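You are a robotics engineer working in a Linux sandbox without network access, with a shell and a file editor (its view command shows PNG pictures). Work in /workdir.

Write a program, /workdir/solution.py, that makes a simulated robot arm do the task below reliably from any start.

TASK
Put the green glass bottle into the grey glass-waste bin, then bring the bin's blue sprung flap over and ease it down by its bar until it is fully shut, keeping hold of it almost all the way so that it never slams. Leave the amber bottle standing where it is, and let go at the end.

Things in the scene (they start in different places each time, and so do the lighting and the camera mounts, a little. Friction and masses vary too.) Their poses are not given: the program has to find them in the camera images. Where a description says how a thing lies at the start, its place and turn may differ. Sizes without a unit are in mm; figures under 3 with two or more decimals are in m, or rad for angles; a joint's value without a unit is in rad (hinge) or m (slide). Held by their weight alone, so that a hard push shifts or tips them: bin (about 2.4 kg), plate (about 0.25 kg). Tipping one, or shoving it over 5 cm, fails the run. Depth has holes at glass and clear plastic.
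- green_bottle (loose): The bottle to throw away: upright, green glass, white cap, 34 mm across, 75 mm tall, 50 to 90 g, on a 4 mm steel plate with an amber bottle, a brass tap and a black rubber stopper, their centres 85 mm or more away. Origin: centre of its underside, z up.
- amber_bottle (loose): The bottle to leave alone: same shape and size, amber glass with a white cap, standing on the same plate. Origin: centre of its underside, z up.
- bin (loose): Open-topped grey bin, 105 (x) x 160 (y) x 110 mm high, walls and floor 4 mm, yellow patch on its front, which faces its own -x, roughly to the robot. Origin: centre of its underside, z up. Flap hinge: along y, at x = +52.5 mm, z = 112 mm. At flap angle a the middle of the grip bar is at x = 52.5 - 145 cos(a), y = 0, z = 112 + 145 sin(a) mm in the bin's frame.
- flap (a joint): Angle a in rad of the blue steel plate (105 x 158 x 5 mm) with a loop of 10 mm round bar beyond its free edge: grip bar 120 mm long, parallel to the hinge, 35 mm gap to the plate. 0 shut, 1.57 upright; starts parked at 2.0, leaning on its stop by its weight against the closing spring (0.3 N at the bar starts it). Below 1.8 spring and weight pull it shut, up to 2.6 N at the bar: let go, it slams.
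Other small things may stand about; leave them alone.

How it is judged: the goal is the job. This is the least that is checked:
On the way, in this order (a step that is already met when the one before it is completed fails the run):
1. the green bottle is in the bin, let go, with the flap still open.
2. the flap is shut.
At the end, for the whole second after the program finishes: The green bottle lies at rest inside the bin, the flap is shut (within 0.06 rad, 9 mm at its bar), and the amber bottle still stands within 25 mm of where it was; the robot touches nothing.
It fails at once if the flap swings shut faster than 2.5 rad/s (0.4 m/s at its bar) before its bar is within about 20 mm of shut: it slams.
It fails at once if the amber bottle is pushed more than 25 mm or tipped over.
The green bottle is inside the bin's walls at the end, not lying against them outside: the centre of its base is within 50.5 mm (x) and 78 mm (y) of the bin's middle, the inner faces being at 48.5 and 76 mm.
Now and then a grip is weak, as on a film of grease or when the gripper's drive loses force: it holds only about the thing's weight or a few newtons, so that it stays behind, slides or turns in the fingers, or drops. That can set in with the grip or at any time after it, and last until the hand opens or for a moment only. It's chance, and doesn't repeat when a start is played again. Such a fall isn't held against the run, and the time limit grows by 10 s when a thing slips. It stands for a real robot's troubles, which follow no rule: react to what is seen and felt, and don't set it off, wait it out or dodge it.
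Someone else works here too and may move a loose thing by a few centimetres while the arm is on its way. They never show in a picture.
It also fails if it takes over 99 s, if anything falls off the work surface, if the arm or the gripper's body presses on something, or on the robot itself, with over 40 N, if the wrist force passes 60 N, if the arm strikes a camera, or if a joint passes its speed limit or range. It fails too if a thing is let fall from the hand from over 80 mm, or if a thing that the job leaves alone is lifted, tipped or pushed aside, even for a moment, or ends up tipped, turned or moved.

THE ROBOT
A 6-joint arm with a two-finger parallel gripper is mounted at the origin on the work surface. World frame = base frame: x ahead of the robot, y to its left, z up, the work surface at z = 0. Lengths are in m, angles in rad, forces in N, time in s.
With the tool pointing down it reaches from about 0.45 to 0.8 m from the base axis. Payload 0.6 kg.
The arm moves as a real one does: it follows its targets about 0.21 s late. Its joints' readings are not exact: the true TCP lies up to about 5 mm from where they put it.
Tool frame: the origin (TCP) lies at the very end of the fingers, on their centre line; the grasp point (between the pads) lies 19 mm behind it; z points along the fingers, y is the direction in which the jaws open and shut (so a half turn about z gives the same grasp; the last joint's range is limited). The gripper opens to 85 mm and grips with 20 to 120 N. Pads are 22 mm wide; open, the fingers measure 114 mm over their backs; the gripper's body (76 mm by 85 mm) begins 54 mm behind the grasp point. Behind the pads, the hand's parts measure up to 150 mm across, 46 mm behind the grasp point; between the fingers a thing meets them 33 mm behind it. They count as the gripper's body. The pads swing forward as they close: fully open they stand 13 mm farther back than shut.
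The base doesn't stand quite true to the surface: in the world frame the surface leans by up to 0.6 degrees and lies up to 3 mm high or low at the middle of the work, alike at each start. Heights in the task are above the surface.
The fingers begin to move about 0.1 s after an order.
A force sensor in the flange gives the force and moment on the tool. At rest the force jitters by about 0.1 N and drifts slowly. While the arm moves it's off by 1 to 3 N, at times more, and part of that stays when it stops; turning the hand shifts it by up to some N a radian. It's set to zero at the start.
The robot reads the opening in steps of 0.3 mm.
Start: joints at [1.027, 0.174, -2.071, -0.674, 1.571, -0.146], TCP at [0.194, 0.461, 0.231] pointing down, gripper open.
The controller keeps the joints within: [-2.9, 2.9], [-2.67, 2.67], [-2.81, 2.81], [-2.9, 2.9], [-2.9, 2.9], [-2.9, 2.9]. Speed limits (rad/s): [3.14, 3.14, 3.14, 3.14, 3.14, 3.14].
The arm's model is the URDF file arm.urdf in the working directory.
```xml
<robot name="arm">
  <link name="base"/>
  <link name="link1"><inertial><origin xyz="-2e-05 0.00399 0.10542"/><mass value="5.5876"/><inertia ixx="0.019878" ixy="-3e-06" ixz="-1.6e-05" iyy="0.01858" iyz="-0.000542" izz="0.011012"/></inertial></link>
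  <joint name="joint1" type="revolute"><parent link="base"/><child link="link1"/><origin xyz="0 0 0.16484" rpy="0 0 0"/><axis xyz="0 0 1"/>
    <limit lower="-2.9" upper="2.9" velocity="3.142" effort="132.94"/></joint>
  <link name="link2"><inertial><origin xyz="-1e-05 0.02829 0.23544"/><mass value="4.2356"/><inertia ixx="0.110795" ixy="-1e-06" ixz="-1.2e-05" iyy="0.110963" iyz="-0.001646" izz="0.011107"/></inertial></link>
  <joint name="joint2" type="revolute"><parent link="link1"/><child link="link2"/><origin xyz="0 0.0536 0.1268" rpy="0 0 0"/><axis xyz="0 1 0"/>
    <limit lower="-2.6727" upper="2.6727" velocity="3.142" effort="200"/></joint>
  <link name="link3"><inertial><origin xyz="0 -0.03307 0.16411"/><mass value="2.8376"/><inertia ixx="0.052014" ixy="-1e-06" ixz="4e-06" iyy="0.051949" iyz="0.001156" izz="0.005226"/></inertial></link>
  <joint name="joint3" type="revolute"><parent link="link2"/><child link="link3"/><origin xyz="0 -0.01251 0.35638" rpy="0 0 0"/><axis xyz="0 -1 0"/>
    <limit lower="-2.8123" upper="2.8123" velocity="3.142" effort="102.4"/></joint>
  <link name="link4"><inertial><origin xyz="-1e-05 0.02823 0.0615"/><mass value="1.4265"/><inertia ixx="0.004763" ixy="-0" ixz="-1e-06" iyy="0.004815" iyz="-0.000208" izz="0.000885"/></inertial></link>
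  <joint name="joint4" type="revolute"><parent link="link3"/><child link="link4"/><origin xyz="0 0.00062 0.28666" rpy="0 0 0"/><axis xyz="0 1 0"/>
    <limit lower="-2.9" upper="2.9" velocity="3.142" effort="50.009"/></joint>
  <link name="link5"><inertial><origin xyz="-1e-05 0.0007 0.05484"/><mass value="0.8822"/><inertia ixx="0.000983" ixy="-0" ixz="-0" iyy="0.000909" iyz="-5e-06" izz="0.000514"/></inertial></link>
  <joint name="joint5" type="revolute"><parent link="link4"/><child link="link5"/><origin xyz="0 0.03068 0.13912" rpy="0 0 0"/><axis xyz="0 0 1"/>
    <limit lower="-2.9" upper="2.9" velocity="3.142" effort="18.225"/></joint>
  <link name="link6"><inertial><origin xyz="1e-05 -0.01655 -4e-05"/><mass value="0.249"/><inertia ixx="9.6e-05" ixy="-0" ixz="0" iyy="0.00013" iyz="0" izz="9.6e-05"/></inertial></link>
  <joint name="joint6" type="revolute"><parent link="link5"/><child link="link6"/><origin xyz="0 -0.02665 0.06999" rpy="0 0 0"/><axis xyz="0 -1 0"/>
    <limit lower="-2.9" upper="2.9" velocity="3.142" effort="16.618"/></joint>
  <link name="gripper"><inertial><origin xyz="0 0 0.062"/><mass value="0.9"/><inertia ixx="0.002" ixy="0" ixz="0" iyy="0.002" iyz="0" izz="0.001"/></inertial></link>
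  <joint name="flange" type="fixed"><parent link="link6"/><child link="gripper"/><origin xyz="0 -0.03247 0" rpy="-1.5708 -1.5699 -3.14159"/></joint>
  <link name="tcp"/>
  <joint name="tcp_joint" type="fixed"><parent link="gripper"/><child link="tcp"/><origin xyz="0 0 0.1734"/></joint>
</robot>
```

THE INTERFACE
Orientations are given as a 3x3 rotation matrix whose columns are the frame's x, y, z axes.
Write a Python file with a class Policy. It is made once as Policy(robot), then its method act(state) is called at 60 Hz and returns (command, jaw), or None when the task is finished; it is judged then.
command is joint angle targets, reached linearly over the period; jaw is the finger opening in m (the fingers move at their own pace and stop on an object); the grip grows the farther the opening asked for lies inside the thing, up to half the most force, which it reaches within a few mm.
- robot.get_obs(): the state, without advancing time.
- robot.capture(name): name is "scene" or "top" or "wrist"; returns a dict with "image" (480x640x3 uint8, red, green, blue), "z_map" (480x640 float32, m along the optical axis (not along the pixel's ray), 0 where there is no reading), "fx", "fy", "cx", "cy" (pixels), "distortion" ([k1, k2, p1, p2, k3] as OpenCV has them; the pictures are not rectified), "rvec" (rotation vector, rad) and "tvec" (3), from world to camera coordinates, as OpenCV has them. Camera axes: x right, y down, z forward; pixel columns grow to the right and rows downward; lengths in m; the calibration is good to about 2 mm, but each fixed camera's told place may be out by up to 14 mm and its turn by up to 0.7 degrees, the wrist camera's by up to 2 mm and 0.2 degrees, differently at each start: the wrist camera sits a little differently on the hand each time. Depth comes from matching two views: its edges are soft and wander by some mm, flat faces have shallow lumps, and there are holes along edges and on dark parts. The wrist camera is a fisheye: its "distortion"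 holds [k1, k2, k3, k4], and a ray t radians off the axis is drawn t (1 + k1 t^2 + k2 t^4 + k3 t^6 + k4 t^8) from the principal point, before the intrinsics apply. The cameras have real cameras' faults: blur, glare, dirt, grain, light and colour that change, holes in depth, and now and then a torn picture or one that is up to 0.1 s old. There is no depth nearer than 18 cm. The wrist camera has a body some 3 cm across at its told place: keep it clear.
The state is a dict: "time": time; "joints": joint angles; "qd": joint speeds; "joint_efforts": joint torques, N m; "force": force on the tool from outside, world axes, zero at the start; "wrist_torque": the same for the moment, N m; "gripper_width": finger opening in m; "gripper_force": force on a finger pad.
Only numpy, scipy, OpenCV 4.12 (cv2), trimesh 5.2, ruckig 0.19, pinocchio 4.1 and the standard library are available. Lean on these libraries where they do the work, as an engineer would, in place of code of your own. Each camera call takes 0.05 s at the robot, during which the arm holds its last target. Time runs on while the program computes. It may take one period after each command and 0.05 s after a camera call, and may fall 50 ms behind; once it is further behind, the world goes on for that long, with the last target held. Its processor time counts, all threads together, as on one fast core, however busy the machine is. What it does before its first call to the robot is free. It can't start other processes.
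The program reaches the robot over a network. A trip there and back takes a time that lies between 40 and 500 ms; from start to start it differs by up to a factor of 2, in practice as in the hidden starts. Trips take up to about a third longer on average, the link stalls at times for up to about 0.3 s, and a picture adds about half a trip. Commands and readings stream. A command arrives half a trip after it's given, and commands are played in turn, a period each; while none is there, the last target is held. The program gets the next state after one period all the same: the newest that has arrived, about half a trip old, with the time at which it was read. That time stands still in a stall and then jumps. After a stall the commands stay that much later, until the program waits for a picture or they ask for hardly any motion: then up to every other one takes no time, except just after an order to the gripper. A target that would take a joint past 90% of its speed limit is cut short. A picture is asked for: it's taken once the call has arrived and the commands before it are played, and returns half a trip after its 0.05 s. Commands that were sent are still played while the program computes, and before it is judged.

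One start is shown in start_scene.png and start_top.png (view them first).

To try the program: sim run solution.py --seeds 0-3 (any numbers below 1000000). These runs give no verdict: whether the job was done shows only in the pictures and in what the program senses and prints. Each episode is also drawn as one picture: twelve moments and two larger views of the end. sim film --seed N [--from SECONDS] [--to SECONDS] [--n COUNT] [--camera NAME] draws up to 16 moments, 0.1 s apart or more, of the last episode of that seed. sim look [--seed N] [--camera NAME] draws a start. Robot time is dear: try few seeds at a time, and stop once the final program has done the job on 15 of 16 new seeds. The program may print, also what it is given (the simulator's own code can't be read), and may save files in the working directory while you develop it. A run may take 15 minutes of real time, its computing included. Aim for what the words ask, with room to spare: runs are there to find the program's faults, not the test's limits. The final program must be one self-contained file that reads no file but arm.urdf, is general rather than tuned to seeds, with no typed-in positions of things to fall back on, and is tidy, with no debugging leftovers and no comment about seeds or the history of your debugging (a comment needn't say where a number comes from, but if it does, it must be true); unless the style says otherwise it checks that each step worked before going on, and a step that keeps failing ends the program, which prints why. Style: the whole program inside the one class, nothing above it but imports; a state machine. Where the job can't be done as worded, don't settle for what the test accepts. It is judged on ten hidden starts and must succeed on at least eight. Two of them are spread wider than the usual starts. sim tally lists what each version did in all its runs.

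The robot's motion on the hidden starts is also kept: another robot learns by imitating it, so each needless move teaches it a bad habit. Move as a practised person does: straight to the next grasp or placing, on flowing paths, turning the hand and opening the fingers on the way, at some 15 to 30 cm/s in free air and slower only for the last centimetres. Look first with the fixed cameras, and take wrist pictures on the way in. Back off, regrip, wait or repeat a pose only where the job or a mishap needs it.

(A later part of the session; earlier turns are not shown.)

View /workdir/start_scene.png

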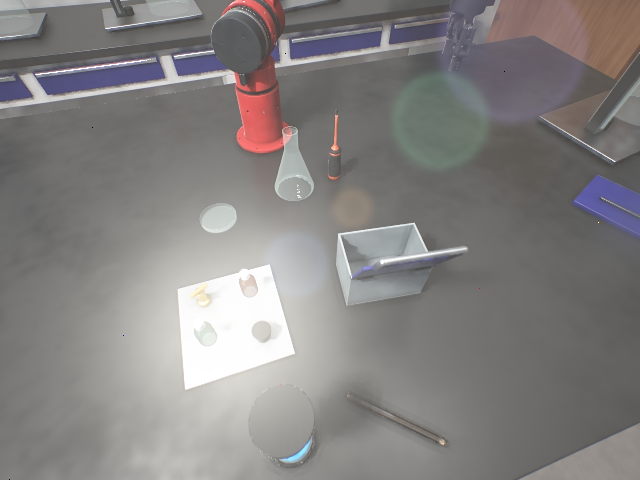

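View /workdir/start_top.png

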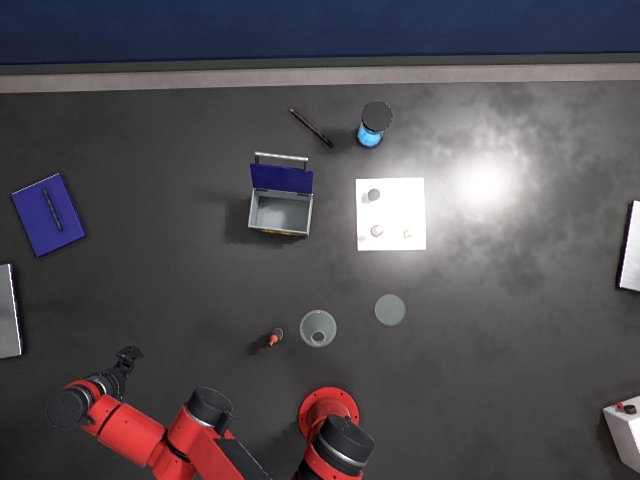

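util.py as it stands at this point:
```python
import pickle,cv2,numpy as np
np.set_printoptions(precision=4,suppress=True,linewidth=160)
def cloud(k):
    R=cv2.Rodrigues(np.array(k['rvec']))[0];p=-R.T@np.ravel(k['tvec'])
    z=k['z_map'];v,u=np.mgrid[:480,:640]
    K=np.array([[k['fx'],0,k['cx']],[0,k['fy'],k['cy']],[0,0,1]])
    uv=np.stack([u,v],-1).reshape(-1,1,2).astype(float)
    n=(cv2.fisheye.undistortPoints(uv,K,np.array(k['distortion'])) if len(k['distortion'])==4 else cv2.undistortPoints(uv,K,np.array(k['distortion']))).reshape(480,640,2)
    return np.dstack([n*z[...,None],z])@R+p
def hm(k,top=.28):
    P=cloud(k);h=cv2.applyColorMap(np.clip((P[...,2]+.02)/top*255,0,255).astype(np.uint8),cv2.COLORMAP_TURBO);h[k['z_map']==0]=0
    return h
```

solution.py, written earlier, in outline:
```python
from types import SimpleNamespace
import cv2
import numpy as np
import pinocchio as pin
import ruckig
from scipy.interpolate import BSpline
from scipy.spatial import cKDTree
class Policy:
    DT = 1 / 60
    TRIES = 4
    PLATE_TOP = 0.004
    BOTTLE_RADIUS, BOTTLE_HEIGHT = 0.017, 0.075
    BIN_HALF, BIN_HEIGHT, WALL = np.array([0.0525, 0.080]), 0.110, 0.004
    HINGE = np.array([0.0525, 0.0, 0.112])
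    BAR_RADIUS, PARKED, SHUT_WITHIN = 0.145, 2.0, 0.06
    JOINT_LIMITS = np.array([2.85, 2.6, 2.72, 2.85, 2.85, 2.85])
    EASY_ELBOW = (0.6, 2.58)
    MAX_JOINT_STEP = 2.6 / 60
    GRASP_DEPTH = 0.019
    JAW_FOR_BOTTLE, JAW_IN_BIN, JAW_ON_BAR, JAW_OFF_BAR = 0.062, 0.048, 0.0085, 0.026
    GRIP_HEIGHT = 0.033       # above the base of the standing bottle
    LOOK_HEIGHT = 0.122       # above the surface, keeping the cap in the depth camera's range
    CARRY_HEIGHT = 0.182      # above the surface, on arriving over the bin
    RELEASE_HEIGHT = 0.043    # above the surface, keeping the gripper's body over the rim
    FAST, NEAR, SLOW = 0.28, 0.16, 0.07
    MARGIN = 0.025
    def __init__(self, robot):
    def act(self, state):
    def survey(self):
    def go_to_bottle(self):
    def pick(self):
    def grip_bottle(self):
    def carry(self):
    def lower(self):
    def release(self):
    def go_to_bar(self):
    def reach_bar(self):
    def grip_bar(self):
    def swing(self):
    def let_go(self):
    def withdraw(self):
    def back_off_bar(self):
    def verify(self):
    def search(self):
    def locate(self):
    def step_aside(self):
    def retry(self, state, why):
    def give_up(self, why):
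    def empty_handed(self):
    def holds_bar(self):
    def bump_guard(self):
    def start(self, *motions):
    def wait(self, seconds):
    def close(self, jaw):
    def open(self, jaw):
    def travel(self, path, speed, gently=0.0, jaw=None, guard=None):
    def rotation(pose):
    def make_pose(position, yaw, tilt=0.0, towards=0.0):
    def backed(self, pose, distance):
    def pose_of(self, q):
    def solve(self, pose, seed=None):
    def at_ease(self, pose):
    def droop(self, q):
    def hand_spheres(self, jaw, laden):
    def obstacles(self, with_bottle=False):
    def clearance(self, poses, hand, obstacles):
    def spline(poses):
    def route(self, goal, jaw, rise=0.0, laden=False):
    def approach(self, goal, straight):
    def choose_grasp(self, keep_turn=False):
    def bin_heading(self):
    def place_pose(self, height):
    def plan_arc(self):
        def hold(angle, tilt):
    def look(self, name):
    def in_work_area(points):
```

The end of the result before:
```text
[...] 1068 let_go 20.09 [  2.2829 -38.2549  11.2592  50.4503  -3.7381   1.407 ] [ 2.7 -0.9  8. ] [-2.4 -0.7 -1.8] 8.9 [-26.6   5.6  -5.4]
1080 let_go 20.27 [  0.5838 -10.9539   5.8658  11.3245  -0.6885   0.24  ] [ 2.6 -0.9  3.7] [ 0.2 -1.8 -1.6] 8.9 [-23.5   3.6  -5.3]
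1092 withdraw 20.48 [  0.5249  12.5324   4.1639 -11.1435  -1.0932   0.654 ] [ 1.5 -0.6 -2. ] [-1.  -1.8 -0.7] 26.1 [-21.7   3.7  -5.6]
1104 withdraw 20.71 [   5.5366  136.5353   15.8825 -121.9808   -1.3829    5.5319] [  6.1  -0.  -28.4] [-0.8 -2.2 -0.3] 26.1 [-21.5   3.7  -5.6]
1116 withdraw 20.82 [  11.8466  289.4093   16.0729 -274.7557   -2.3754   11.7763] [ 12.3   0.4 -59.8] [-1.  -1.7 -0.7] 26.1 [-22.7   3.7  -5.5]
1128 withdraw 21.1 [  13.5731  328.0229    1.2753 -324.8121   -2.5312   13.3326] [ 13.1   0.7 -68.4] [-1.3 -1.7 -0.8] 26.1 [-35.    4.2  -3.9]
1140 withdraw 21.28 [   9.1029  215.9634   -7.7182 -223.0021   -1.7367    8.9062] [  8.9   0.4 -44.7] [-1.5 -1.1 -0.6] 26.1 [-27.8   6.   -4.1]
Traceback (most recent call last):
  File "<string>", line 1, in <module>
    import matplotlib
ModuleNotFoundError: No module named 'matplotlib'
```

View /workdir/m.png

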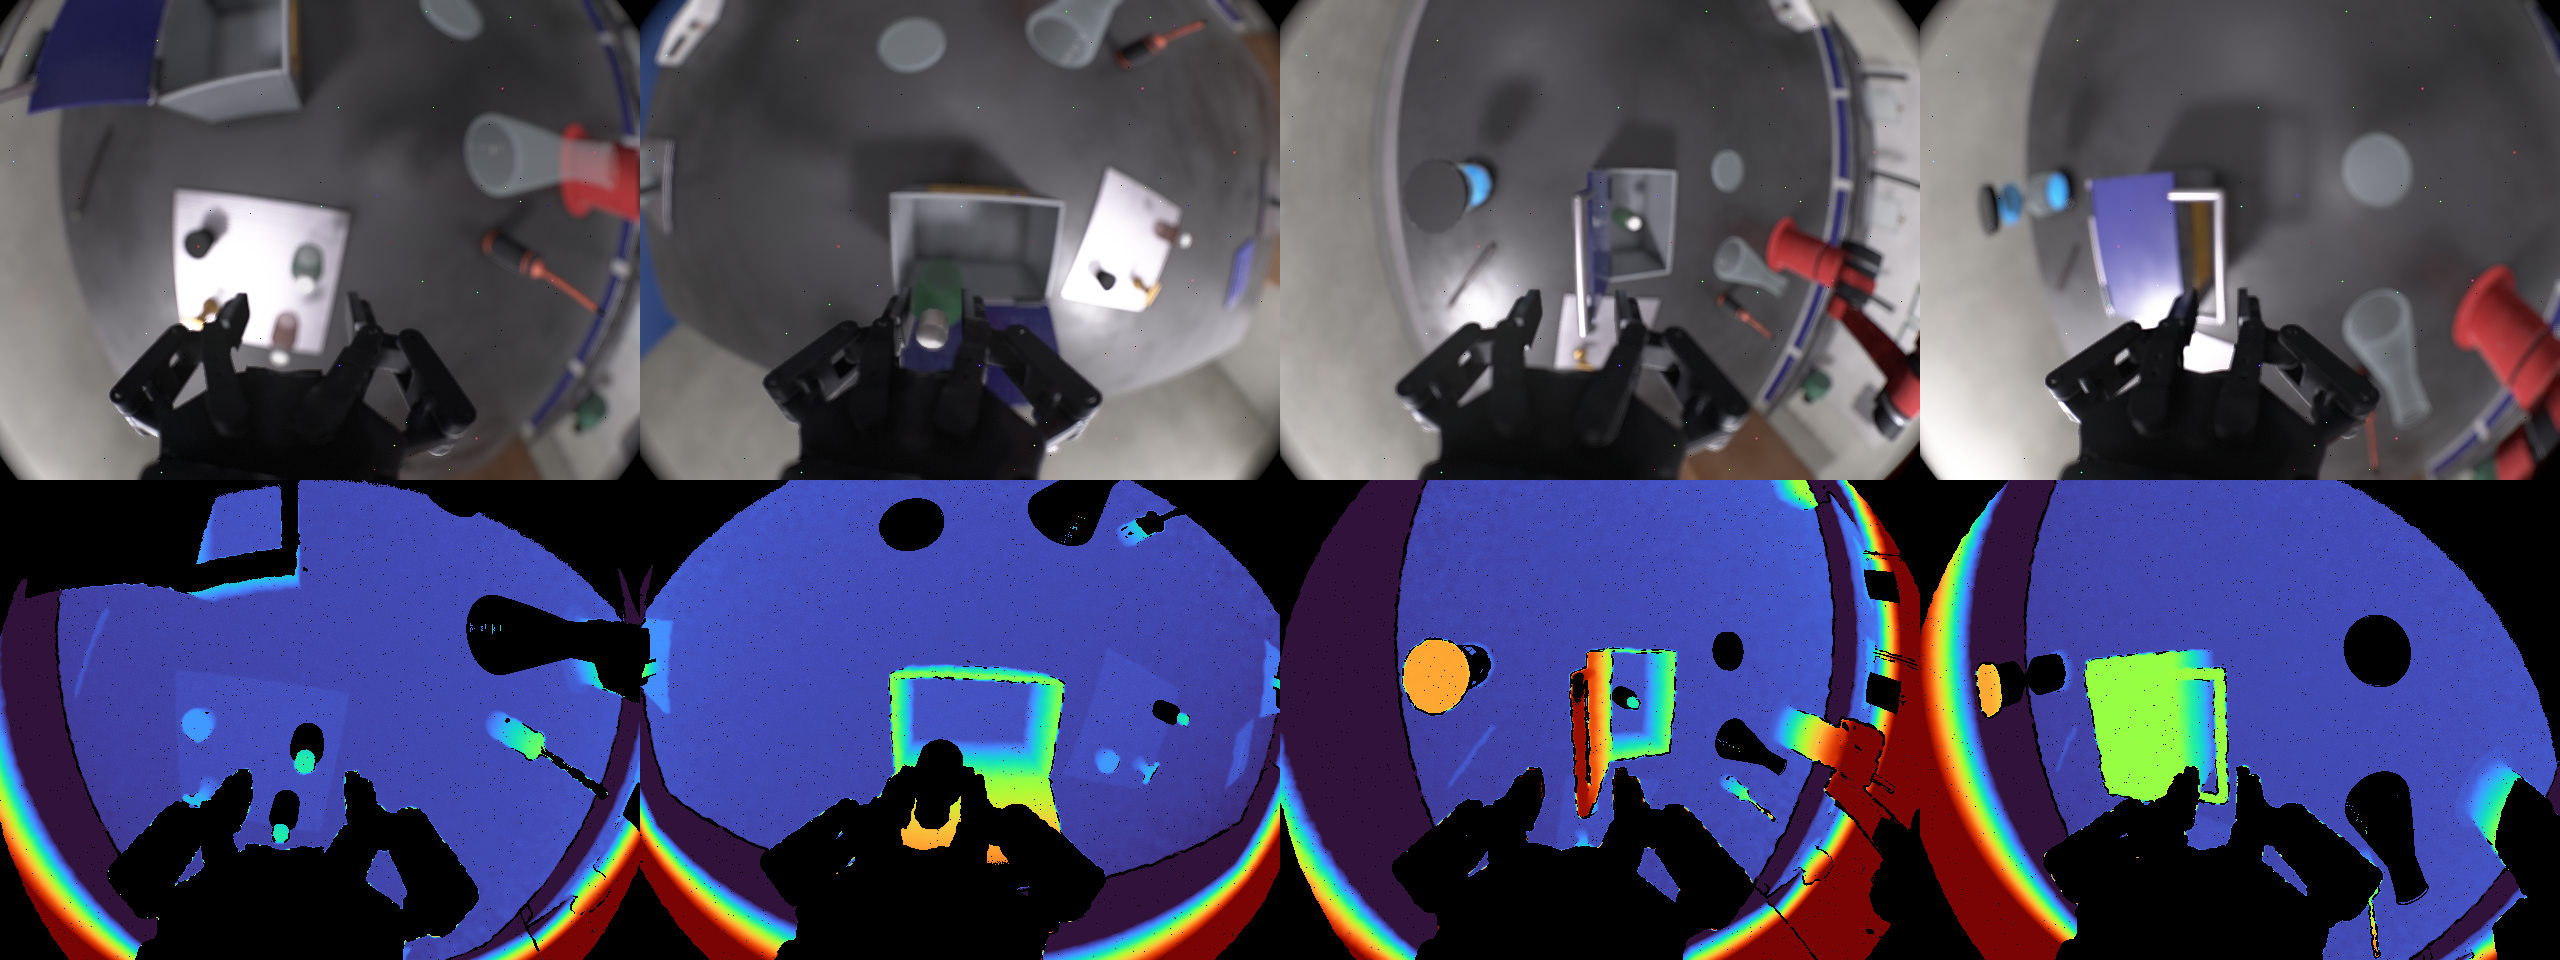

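```bash
cd /workdir; python - <<'E'
from util import *
from solution import Policy
d=pickle.load(open('data/run3.pkl','rb'))
class R:
    def capture(s,n): return s.k
r=R();p=Policy(r)
r.k=d['shots'][1][2];v=p.look('scene')
for base,top in (((330,168),(331,106)),((291,180),(287,126))):
    b=p.cast(v,v.rays[base[1],base[0]],0.0)
    hs=np.arange(0,.3,.002);e=[np.linalg.norm(p.cast(v,v.rays[top[1],top[0]],h)[:2]-b[:2]) for h in hs]
    print(b,hs[np.argmin(e)],min(e))
r.k=d['shots'][3][2]
im=r.k['image'][230:380,230:380,::-1];h=hm(r.k)[230:380,230:380]
k=d['shots'][2][2]
o=[cv2.resize(x,None,fx=4,fy=4,interpolation=cv2.INTER_CUBIC) for x in (cv2.convertScaleAbs(im,alpha=2),h,k['image'][120:270,450:600,::-1]*0+cv2.convertScaleAbs(r.k['image'][160:310,460:610,::-1]))]
cv2.imwrite('m.png',np.hstack(o))
E
```

View /workdir/m.png

```text
[ 0.2372  0.1453 -0.    ] 0.194 0.0007090288960394875
[0.2428 0.0263 0.001 ] 0.17400000000000002 0.0052519109285634
```

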